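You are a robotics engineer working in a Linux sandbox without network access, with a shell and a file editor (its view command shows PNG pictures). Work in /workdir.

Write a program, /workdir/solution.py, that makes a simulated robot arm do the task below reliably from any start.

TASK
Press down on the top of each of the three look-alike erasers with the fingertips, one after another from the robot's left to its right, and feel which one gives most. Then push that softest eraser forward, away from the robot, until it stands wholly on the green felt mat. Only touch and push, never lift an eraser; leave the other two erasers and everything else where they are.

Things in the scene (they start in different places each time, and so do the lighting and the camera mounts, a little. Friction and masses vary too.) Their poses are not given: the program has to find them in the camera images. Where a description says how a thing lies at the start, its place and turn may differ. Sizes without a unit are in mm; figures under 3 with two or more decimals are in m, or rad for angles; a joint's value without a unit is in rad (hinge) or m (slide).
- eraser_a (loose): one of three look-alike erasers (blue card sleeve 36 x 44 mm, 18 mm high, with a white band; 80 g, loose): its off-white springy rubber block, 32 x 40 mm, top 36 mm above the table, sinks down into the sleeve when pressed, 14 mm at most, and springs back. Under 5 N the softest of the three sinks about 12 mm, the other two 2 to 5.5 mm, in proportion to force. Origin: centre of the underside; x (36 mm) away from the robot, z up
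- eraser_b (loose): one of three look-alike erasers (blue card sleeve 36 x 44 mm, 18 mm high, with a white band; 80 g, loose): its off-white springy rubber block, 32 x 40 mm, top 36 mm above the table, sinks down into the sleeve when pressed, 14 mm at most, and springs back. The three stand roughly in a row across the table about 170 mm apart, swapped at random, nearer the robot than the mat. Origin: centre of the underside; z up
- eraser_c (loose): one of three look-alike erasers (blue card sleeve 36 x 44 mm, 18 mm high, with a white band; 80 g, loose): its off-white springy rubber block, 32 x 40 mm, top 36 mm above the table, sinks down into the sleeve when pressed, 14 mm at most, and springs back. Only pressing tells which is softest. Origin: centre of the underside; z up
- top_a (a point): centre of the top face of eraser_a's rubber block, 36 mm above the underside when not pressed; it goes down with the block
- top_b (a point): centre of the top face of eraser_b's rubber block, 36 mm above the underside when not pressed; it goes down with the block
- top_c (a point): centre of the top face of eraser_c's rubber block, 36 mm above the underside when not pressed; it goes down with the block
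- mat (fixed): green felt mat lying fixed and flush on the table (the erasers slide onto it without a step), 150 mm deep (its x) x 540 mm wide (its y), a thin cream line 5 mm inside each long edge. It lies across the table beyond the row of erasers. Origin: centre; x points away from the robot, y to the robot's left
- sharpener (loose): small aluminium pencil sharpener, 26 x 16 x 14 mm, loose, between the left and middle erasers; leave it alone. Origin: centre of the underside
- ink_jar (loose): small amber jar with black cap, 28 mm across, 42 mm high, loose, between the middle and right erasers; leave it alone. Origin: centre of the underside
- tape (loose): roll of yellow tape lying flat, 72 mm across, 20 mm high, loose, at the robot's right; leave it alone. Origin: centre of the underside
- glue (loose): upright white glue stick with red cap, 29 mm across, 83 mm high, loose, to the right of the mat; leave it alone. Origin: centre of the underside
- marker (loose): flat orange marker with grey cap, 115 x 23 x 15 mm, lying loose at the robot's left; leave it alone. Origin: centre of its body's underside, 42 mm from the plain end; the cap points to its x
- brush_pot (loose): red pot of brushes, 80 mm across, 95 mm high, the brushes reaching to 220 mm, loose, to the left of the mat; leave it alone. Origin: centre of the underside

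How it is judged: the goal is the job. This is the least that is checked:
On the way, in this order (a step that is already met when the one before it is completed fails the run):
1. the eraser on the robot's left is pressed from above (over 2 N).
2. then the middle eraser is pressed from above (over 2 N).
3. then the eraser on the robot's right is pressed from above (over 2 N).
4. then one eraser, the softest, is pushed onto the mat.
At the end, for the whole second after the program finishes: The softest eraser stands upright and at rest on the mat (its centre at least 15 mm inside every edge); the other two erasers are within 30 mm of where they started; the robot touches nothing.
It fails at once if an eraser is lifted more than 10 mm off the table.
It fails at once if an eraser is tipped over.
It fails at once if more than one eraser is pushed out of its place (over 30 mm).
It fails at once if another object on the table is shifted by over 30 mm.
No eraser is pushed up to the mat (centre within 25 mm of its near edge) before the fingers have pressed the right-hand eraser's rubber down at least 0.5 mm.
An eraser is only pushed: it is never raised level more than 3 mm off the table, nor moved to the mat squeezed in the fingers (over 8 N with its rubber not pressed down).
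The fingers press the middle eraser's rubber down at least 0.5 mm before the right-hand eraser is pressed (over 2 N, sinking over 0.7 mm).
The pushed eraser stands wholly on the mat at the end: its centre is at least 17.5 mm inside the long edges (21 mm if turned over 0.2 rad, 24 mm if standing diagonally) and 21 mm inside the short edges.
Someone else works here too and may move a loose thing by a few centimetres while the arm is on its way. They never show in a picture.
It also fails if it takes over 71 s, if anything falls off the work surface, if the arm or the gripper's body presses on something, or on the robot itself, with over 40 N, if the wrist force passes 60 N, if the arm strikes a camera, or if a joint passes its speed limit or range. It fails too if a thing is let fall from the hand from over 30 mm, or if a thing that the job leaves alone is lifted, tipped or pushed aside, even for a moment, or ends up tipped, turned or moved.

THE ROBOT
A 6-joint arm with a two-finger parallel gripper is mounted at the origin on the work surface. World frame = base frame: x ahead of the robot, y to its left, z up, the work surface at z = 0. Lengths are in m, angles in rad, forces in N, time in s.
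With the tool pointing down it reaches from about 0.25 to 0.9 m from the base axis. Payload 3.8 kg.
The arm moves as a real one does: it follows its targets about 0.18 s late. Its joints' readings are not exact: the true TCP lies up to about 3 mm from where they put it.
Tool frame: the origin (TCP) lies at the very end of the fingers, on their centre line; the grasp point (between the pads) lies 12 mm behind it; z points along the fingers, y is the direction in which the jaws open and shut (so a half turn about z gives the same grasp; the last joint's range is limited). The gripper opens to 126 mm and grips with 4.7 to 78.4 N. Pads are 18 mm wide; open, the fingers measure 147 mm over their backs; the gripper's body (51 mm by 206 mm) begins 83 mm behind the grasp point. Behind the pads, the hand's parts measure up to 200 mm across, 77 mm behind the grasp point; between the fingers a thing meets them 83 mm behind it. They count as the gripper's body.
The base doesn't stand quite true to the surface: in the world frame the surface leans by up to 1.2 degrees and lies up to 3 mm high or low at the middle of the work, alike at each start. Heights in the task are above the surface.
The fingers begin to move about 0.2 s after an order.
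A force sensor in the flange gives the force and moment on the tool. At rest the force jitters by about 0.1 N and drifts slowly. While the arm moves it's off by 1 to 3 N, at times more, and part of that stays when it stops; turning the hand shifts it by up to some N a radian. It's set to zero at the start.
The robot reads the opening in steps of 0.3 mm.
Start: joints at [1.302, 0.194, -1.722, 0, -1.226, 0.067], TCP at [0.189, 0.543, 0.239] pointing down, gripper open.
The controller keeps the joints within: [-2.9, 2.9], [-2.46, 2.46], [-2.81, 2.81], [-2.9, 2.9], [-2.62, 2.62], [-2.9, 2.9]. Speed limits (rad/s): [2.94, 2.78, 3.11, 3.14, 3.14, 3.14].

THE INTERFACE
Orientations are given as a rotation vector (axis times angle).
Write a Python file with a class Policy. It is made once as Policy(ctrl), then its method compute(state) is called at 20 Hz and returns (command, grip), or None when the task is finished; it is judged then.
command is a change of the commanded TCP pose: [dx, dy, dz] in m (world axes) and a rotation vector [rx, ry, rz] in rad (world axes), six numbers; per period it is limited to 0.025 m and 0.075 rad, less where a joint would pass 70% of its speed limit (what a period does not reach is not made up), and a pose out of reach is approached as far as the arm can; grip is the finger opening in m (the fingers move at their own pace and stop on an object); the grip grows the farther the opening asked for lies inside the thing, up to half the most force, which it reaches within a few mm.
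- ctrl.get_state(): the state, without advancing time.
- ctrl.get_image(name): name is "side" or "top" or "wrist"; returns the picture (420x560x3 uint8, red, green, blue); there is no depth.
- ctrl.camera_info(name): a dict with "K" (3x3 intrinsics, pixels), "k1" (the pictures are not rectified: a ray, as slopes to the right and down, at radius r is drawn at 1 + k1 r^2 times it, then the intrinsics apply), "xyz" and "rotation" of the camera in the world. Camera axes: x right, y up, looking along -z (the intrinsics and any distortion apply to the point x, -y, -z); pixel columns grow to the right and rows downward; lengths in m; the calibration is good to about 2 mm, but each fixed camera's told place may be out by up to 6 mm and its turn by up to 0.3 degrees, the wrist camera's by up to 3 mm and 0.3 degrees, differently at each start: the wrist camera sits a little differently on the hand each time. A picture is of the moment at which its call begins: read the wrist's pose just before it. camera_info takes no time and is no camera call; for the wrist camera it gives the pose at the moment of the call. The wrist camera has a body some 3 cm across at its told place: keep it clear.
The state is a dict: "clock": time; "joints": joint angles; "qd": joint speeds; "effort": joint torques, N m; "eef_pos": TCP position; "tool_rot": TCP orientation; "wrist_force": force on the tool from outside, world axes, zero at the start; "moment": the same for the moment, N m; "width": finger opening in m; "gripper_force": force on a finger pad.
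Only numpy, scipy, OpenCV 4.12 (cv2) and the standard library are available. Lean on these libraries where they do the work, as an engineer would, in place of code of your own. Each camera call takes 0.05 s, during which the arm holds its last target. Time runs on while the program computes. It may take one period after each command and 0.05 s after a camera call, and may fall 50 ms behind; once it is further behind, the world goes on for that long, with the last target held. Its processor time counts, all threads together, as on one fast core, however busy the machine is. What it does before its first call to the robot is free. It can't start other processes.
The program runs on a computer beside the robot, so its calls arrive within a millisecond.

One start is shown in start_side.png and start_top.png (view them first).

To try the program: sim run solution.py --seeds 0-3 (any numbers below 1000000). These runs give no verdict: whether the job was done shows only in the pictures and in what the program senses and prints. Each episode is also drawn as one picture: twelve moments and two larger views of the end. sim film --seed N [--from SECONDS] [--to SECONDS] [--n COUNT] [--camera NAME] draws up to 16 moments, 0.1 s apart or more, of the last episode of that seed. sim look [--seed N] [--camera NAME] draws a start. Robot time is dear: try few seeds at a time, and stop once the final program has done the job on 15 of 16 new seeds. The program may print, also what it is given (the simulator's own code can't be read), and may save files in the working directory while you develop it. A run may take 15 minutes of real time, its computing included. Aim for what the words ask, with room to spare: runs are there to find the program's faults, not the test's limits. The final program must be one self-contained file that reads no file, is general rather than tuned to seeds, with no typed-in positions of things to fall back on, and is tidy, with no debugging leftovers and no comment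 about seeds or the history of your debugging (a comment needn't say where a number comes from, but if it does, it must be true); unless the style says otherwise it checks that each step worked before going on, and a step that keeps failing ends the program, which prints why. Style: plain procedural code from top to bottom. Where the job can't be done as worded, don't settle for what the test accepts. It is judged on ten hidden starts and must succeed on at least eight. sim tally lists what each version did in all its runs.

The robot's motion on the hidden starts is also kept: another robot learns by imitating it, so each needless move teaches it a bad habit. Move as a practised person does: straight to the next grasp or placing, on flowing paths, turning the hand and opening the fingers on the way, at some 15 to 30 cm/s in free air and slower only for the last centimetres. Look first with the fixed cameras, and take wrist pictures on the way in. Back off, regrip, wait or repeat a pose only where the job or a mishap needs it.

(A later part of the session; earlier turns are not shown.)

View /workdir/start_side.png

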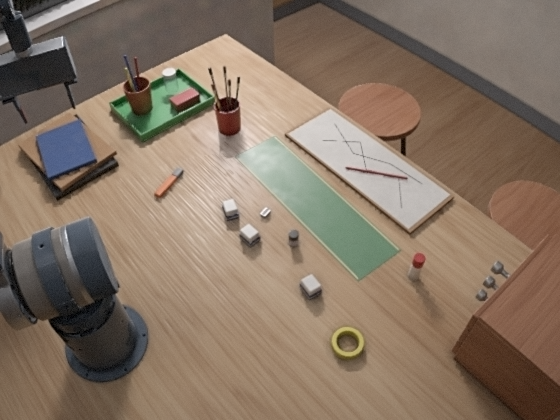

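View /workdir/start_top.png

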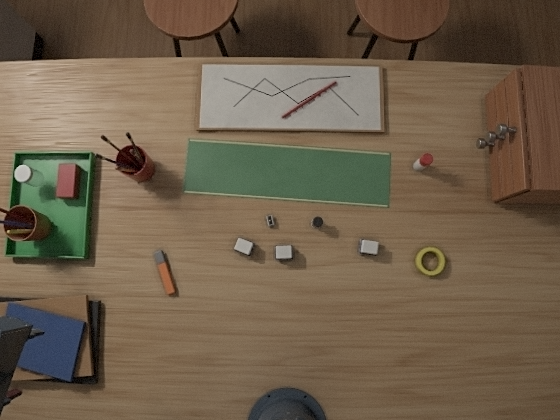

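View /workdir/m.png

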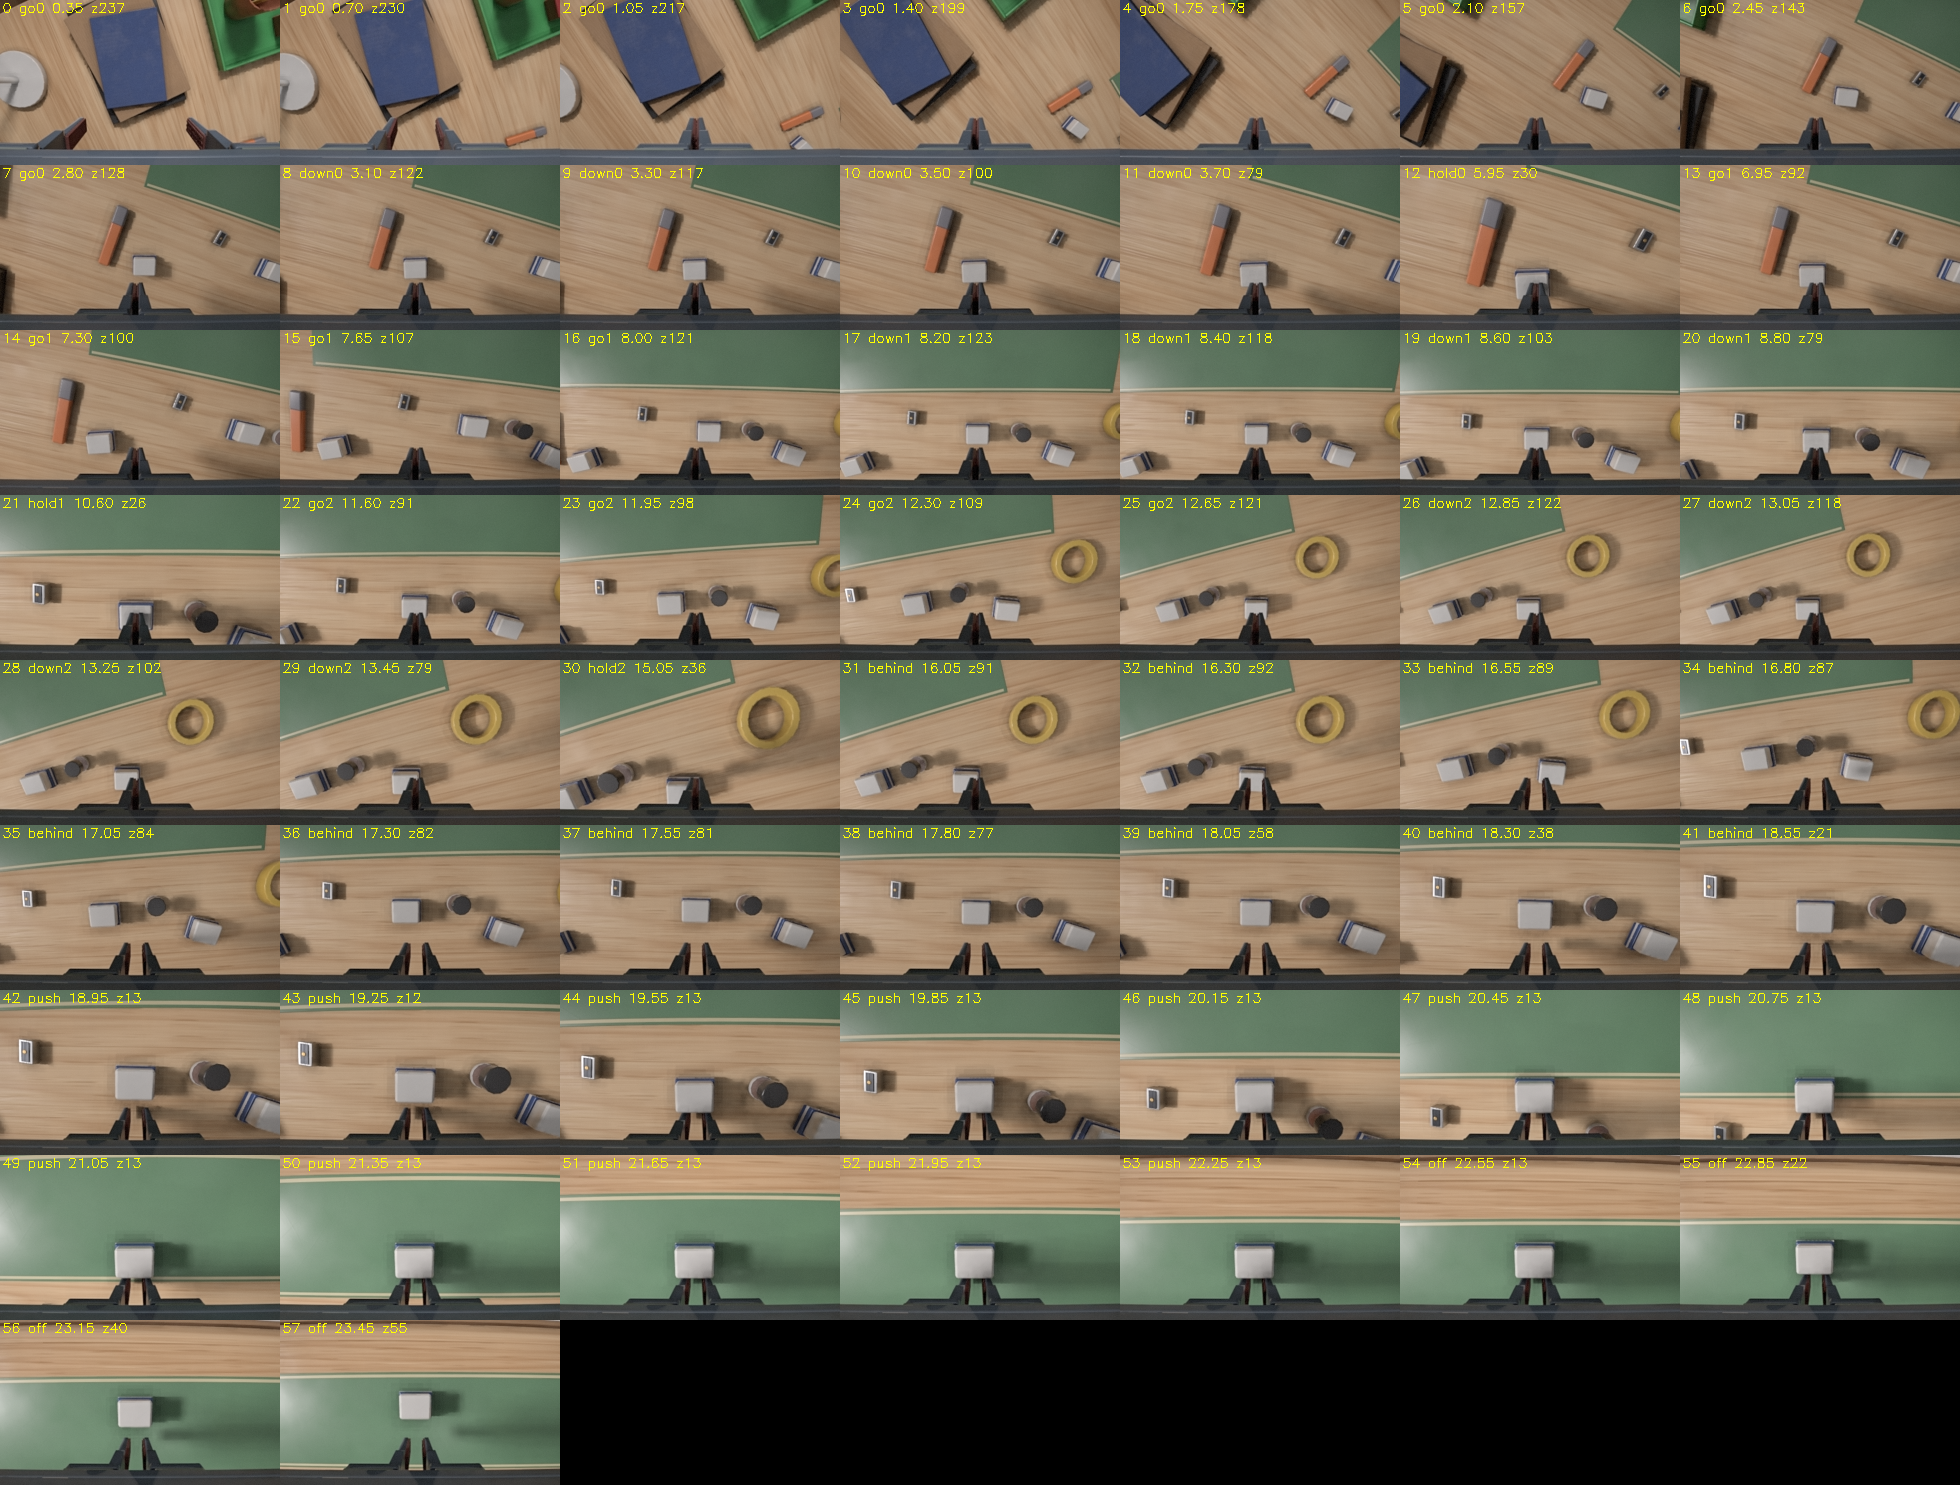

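```bash
cd /workdir; sed -n 330,420p log.txt | awk 'NR%2==0'; cat > t3.py <<'E'
import cv2,numpy as np,pickle
log,pics=pickle.load(open('d/p1.pkl','rb'))
w=[p for p in pics if p[0]=='wrist']
rows=[]
for i in (6,11,15,24,39,47):
    im=w[i][4][90:320,60:560]
    h=cv2.cvtColor(cv2.GaussianBlur(im,(0,0),0.8),cv2.COLOR_RGB2HSV)
    rows.append(np.hstack([im[...,::-1],cv2.applyColorMap(np.clip(h[...,1]*1.6,0,255).astype('uint8'),cv2.COLORMAP_JET),cv2.applyColorMap(h[...,2],cv2.COLORMAP_JET)]))
cv2.imwrite('m.png',cv2.resize(np.vstack(rows),None,fx=1.3,fy=1.3))
c=[cv2.resize(w[i][4][150:310,190:350,::-1],None,fx=4,fy=4,interpolation=cv2.INTER_CUBIC) for i in (9,11,12,39,45,57)]
cv2.imwrite('m2.png',np.vstack([np.hstack(c[:3]),np.hstack(c[3:])]))
o=[p for p in pics if p[0]!='wrist'][2:]
cv2.imwrite('m3.png',np.vstack([np.hstack([p[4][...,::-1] for p in o[:2]]),np.hstack([p[4][...,::-1] for p in o[2:]])]))
from scipy.spatial.transform import Rotation as R
for i in (0,20,45):
    st,inf=w[i][2],w[i][3]; r=R.from_rotvec(st['tool_rot'])
    print(r.inv().apply(inf['xyz']-st['eef_pos']),(r.inv()*R.from_rotvec(inf['rotation'])).as_matrix().round(3))
E
python3 t3.py
```

View /workdir/m.png

View /workdir/m2.png

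View /workdir/m3.png

```text
push 18.85 [425.4  -33.58  12.  ] [424.9  -32.67  13.36] [ 0.43 -1.78 -0.6 ] 13.9
push 18.95 [427.3  -33.54  12.  ] [425.02 -32.67  13.24] [ 0.43 -1.74 -0.46] 13.9
push 19.10 [430.35 -33.47  12.  ] [424.12 -32.68  11.96] [ 0.48 -1.96 -0.46] 13.9
push 19.20 [434.47 -33.37  12.  ] [425.11 -32.67  11.32] [-0.16 -2.28 -0.98] 13.9
push 19.35 [439.56 -33.25  12.  ] [434.03 -32.55  12.46] [-0.01 -2.41 -0.27] 13.9
push 19.45 [445.55 -33.12  12.  ] [439.   -32.48  12.89] [ 0.6  -2.12 -0.71] 13.9
push 19.55 [452.33 -32.96  12.  ] [442.53 -32.43  12.89] [ 0.26 -2.17 -0.46] 13.9
push 19.70 [459.82 -32.79  12.  ] [451.08 -32.31  13.03] [ 0.81 -1.46 -0.26] 13.9
push 19.80 [467.94 -32.6   12.  ] [455.94 -32.24  13.  ] [-0.05 -2.19 -0.38] 13.9
push 19.95 [476.59 -32.41  12.  ] [466.87 -32.09  13.14] [-0.59 -1.63 -0.83] 13.9
push 20.05 [485.68 -32.2   12.  ] [473.19 -32.    13.11] [-0.69 -2.04 -0.37] 13.9
push 20.15 [495.13 -31.98  12.  ] [479.92 -31.9   13.04] [-1.08 -2.71 -0.64] 13.9
push 20.30 [504.85 -31.76  12.  ] [492.89 -31.72  13.19] [-0.43 -1.18 -1.05] 13.9
push 20.40 [514.74 -31.53  12.  ] [499.44 -31.33  13.06] [-0.75 -2.08 -0.83] 13.9
push 20.55 [524.72 -31.3   12.  ] [513.14 -30.67  13.18] [ 0.9  -2.37 -0.15] 13.9
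push 20.65 [534.71 -31.07  12.  ] [520.68 -30.51  13.13] [-0.35 -2.06 -0.43] 13.9
push 20.75 [544.6  -30.85  12.  ] [528.23 -30.39  13.03] [-0.97 -2.88 -0.15] 13.9
push 20.90 [554.32 -30.62  12.  ] [542.18 -30.14  13.19] [ 0.6  -2.07 -0.12] 13.9
push 21.00 [563.77 -30.41  12.  ] [548.85 -30.    13.04] [-0.4  -1.68 -0.27] 13.9
push 21.15 [572.86 -30.2   12.  ] [562.12 -29.71  13.16] [ 0.26 -2.15 -0.3 ] 13.9
push 21.25 [581.51 -30.    12.  ] [569.15 -29.55  13.11] [-0.31 -2.28 -0.3 ] 13.9
push 21.35 [589.63 -29.81  12.  ] [575.83 -29.39  13.03] [-0.22 -2.04 -0.79] 13.9
push 21.50 [597.12 -29.64  12.  ] [587.62 -29.13  13.16] [ 0.62 -1.68 -0.22] 13.9
push 21.60 [603.9  -29.49  12.  ] [592.89 -29.01  13.03] [-1.   -1.99  0.01] 13.9
push 21.75 [609.89 -29.35  12.  ] [602.66 -28.77  13.12] [-0.32 -1.72 -0.36] 13.9
push 21.85 [614.98 -29.23  12.  ] [607.48 -28.67  13.09] [ 0.56 -1.75  0.05] 13.9
push 21.95 [619.1  -29.14  12.  ] [611.62 -28.57  13.03] [-0.56 -2.41  0.01] 13.9
push 22.10 [622.15 -29.07  12.  ] [618.11 -28.42  13.11] [-0.16 -1.95 -0.73] 13.9
push 22.20 [624.05 -29.03  12.  ] [620.48 -28.37  13.05] [-0.25 -2.02 -0.24] 13.9
push 22.35 [624.7  -29.01  12.  ] [623.64 -28.29  13.08] [-0.2  -1.73 -0.08] 13.9
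off 22.45 [624.14 -29.02  13.34] [624.55 -28.27  13.08] [-0.41 -1.86 -0.22] 13.9
off 22.55 [622.62 -29.06  16.99] [624.28 -28.28  13.13] [ 0.08 -2.14 -0.49] 13.9
off 22.70 [620.38 -29.11  22.37] [622.92 -28.3   13.53] [-0.1  -1.86 -0.85] 13.9
off 22.80 [617.66 -29.17  28.9 ] [623.28 -28.29  18.03] [ 0.47 -2.02 -1.28] 13.9
off 22.95 [614.7  -29.24  36.  ] [620.12 -28.34  28.73] [ 0.85 -2.25  0.52] 13.9
off 23.05 [611.74 -29.31  43.1 ] [617.36 -28.39  34.38] [ 0.83 -1.99 -0.73] 13.9
off 23.15 [609.02 -29.37  49.63] [614.27 -28.44  39.99] [ 0.91 -1.8  -1.05] 13.9
off 23.30 [606.78 -29.42  55.01] [610.63 -28.5   48.99] [ 1.5  -1.93 -1.01] 13.9
off 23.40 [605.26 -29.46  58.66] [608.7  -28.53  53.35] [ 0.62 -2.64 -1.28] 13.9
off 23.55 [604.7  -29.47  60.  ] [606.16 -28.57  58.84] [ 0.52 -1.99 -0.53] 13.9
[ 0.07111874  0.00324247 -0.17976922] [[ 0.     0.972  0.237]
 [ 1.    -0.     0.001]
 [ 0.001  0.237 -0.972]]
[ 0.0711197   0.00324607 -0.17976817] [[ 0.     0.972  0.237]
 [ 1.    -0.     0.001]
 [ 0.001  0.237 -0.972]]
[ 0.07112109  0.00324556 -0.17976969] [[ 0.     0.972  0.237]
 [ 1.    -0.     0.001]
 [ 0.001  0.237 -0.972]]
```

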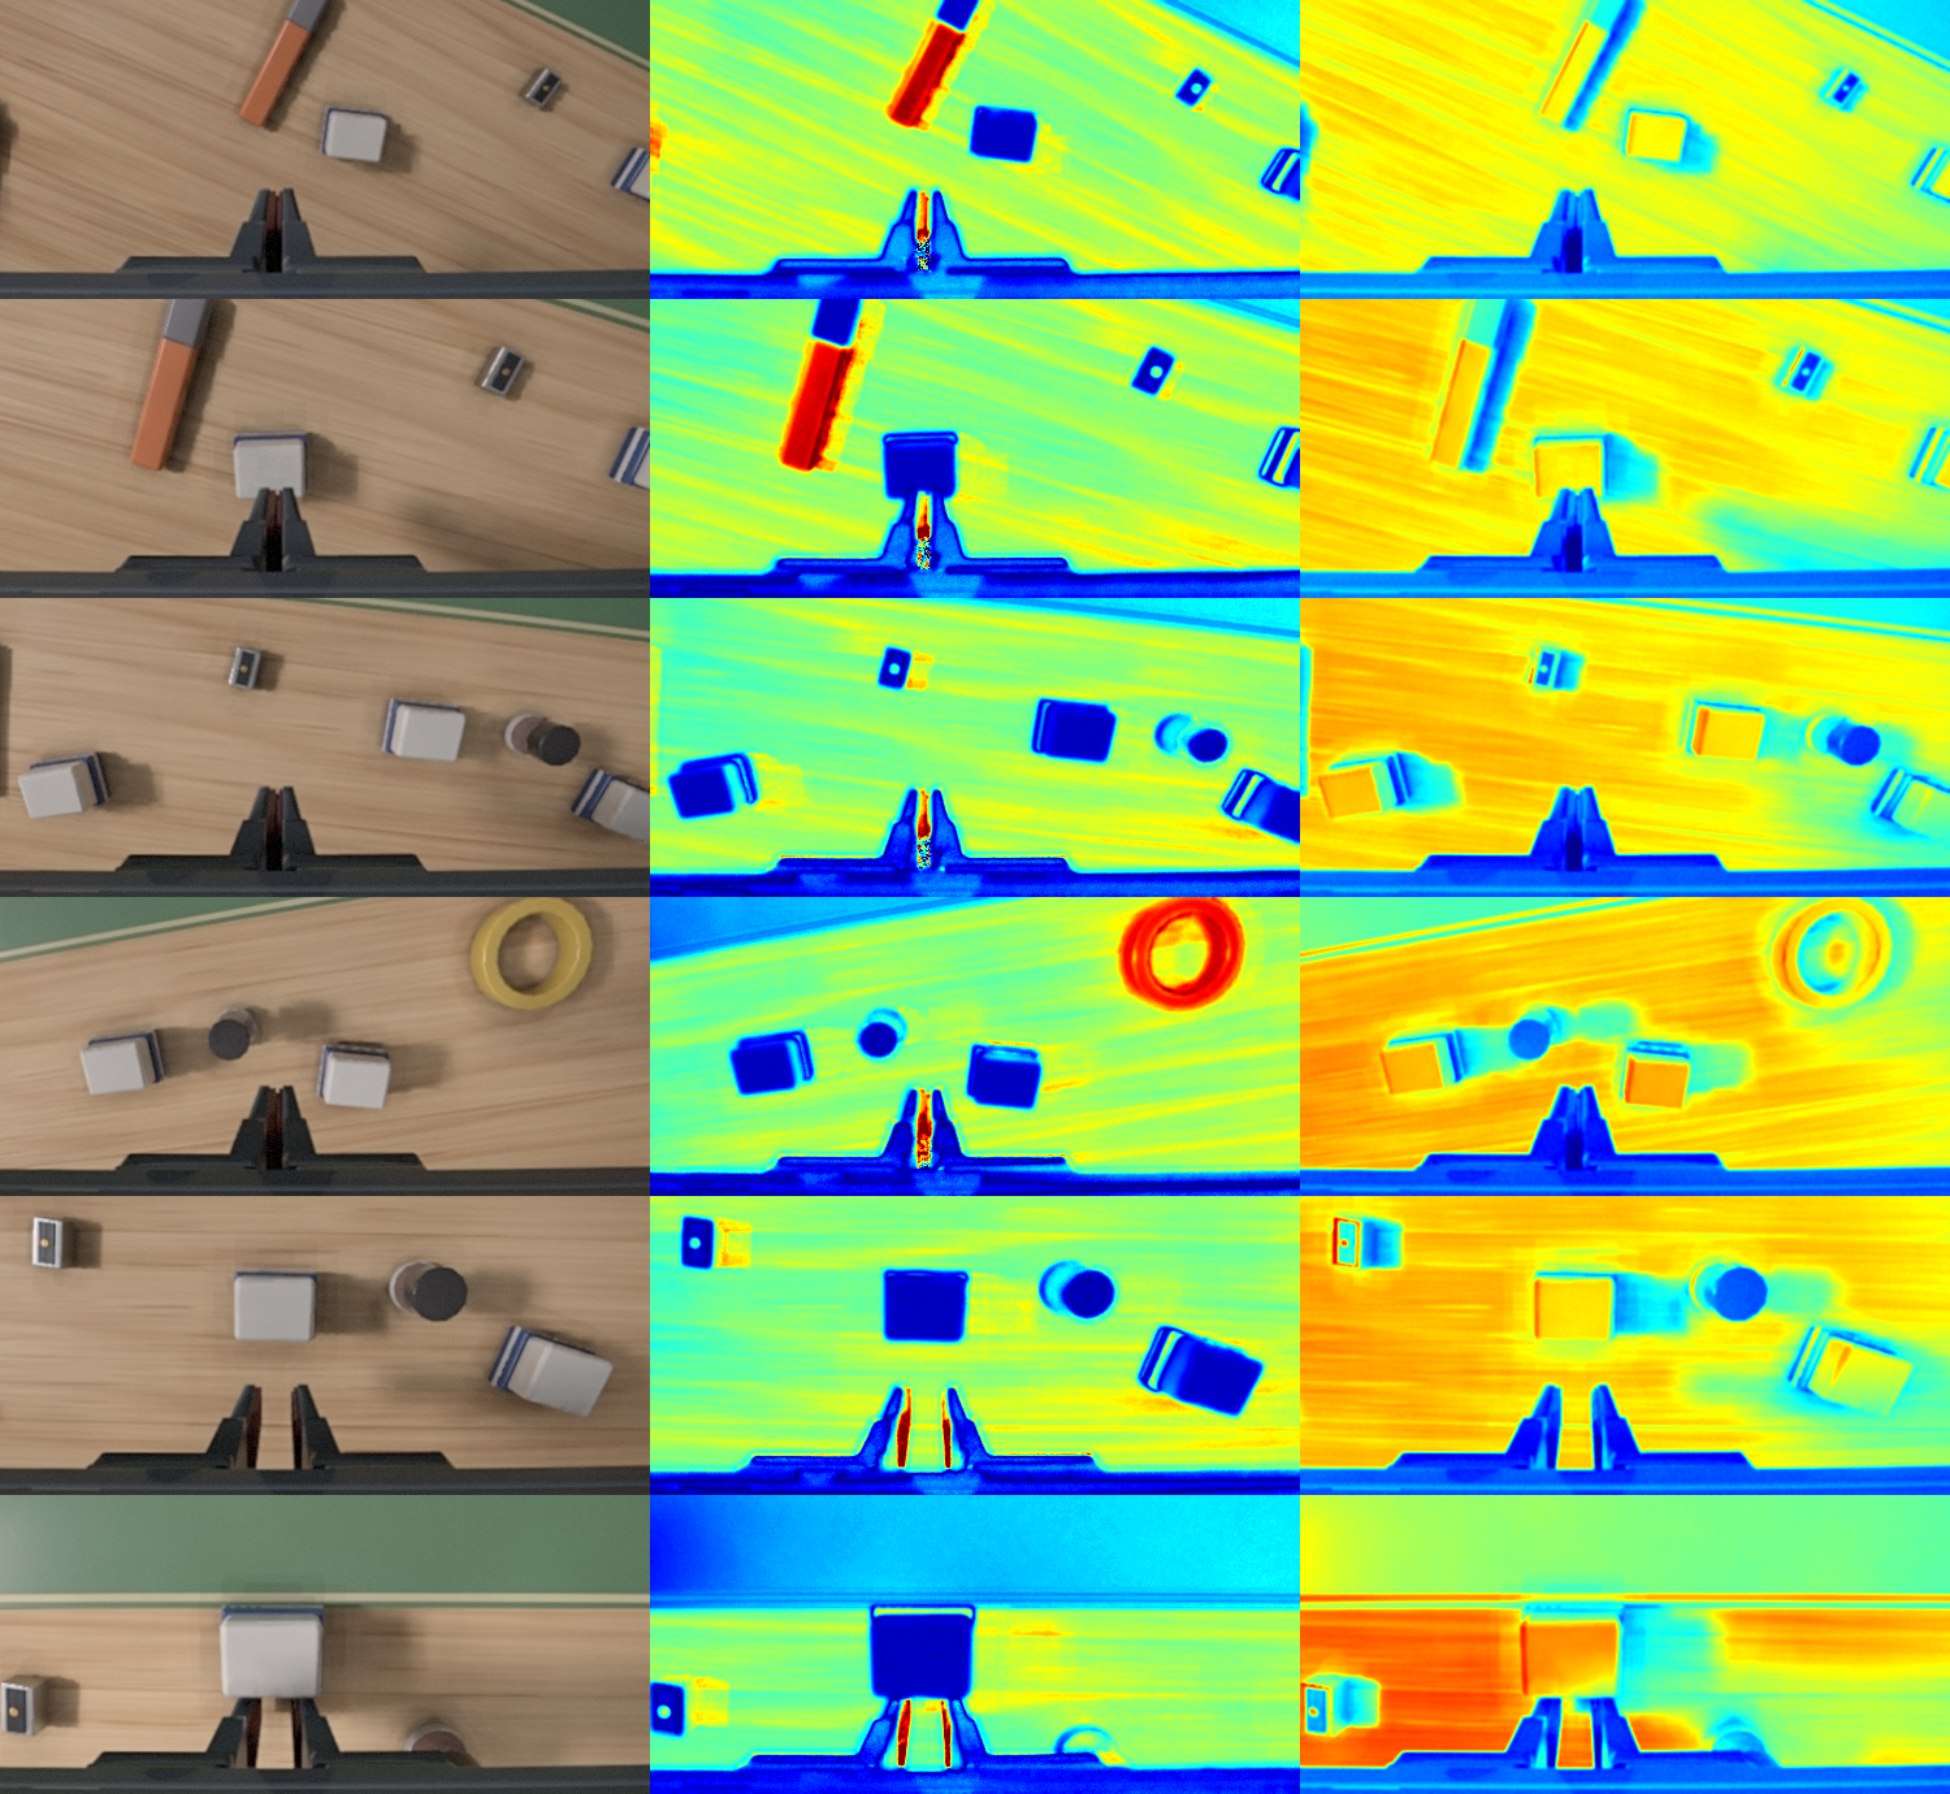

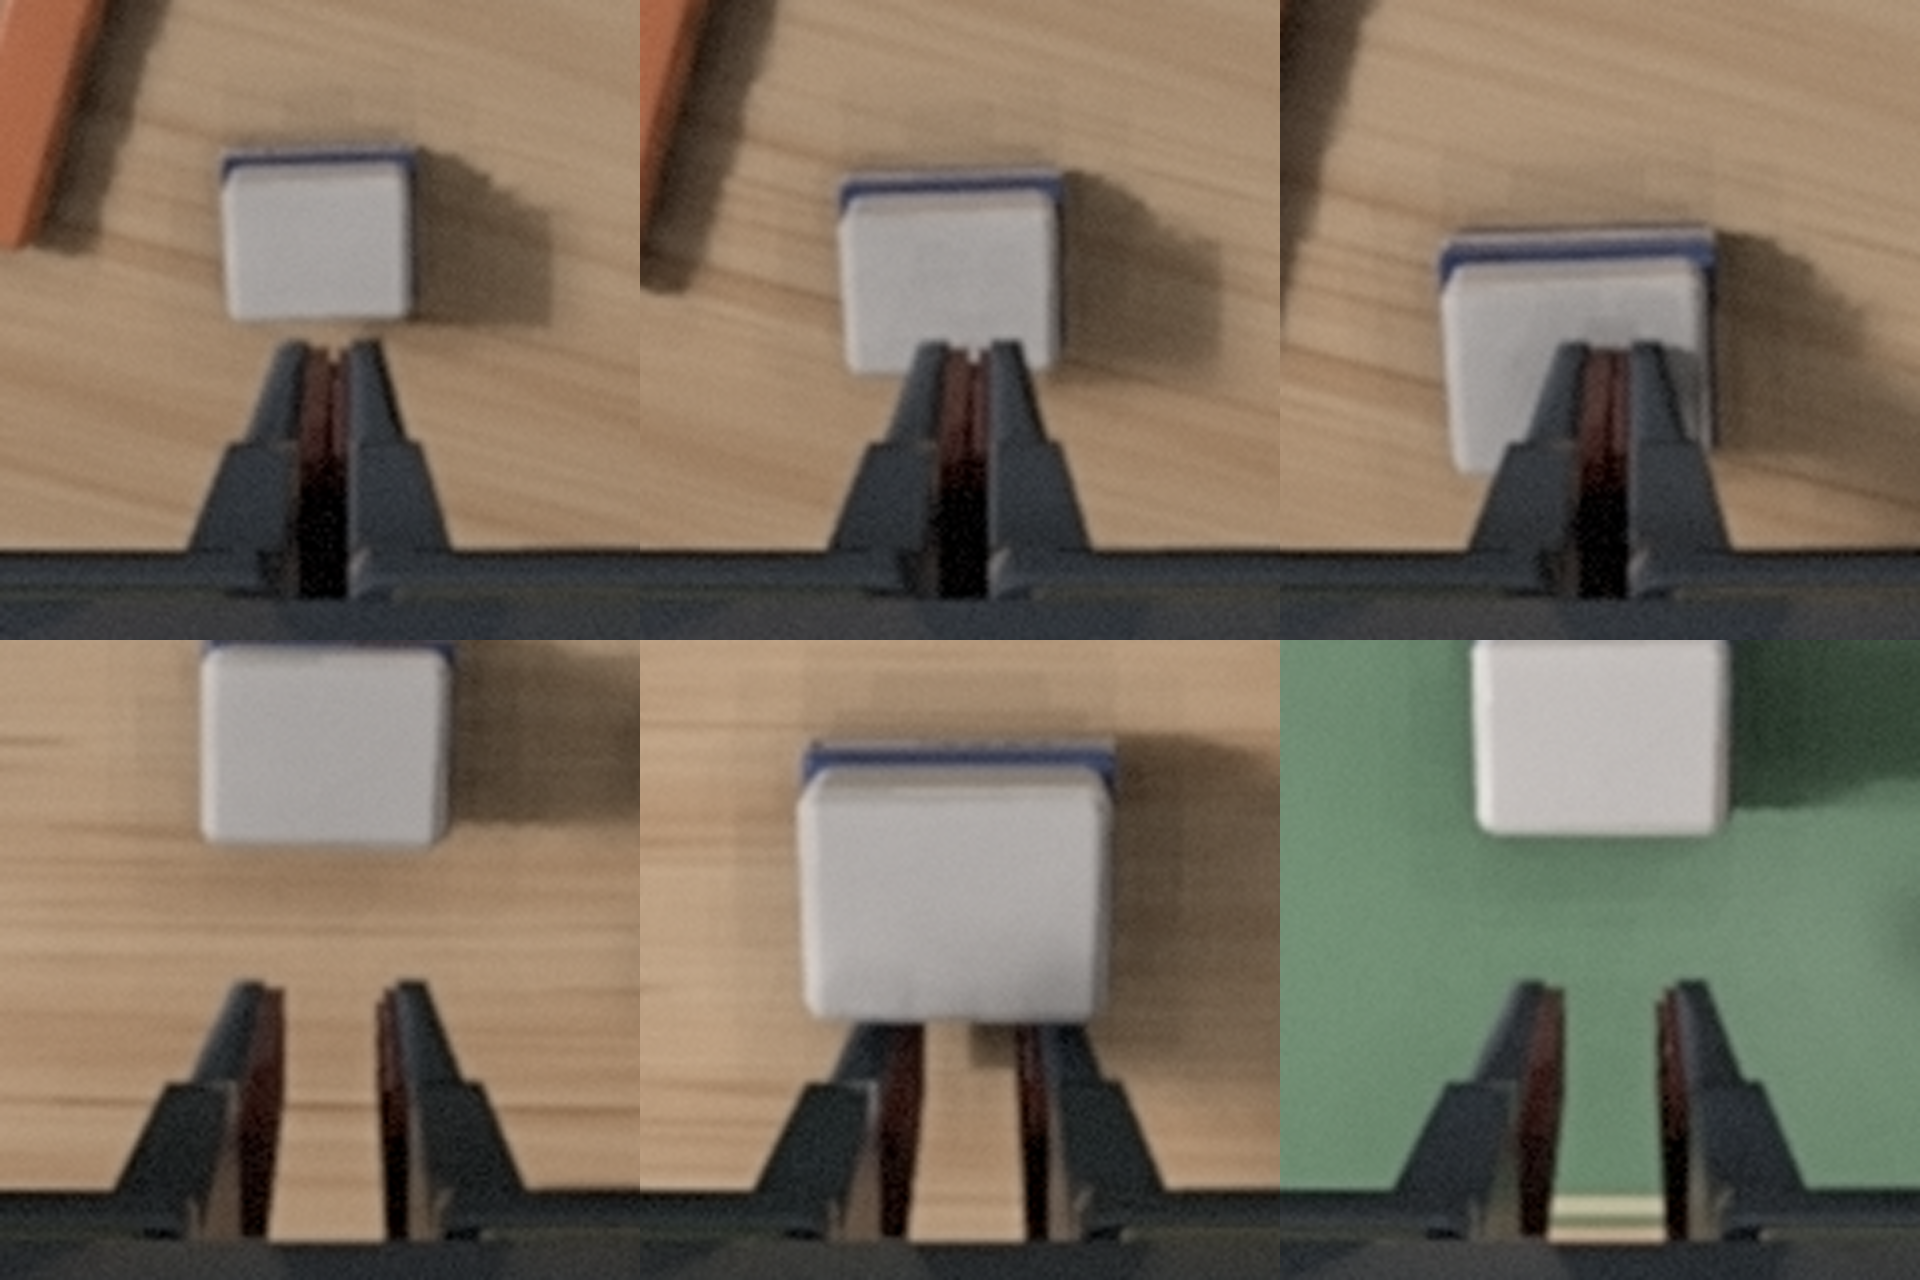

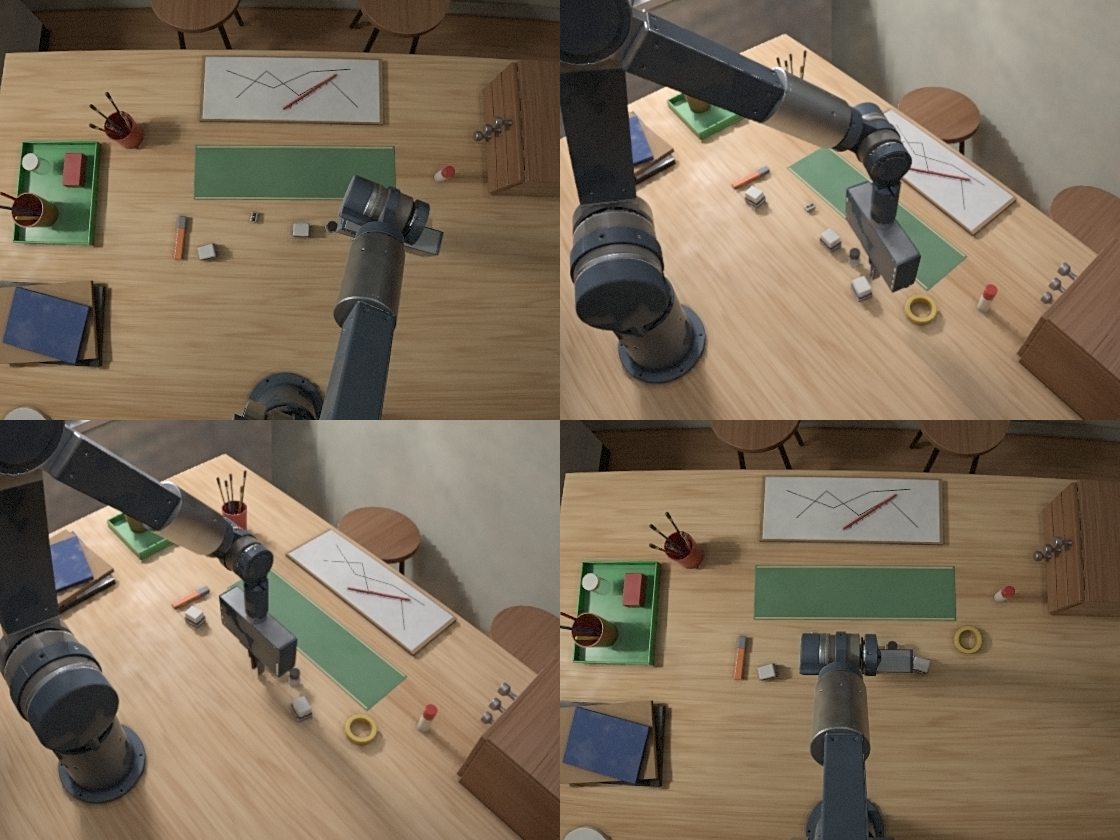

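```bash
cd /workdir; cat > t4.py <<'E'
import cv2,numpy as np,pickle
log,pics=pickle.load(open('d/p1.pkl','rb'))
w=[p for p in pics if p[0]=='wrist']
ims=[cv2.imread(f'tops/{i}.png')[90:310,60:480,::-1] for i in (5,15,17,25,40,33)]+[w[i][4][40:260,0:420] for i in (16,49)]+[w[24][4][60:280,140:560]]
rows=[]
for im in ims:
    f=cv2.GaussianBlur(np.ascontiguousarray(im),(0,0),.8).astype('f4')+4
    r,g,b=cv2.split(f)
    warm=(r-b)/(r+b); green=(2*g-r-b)/(2*g+r+b)
    print(np.median(warm),np.median(green))
    J=lambda a:cv2.applyColorMap(np.clip(a*255,0,255).astype('uint8'),cv2.COLORMAP_JET)
    rows.append(np.hstack([im[...,::-1],J((warm+.1)/.6),J((green+.2)/.4)]))
cv2.imwrite('m.png',np.vstack(rows))
E
python3 t4.py
```

View /workdir/m.png

```text
0.20175439 0.01927195
0.22267206 0.014634146
0.21658987 0.010869565
0.22413793 0.0
0.23012552 0.010309278
0.23387097 0.013133208
0.15789473 0.0016155089
-0.0043668123 0.09426987
0.19322033 0.0
```

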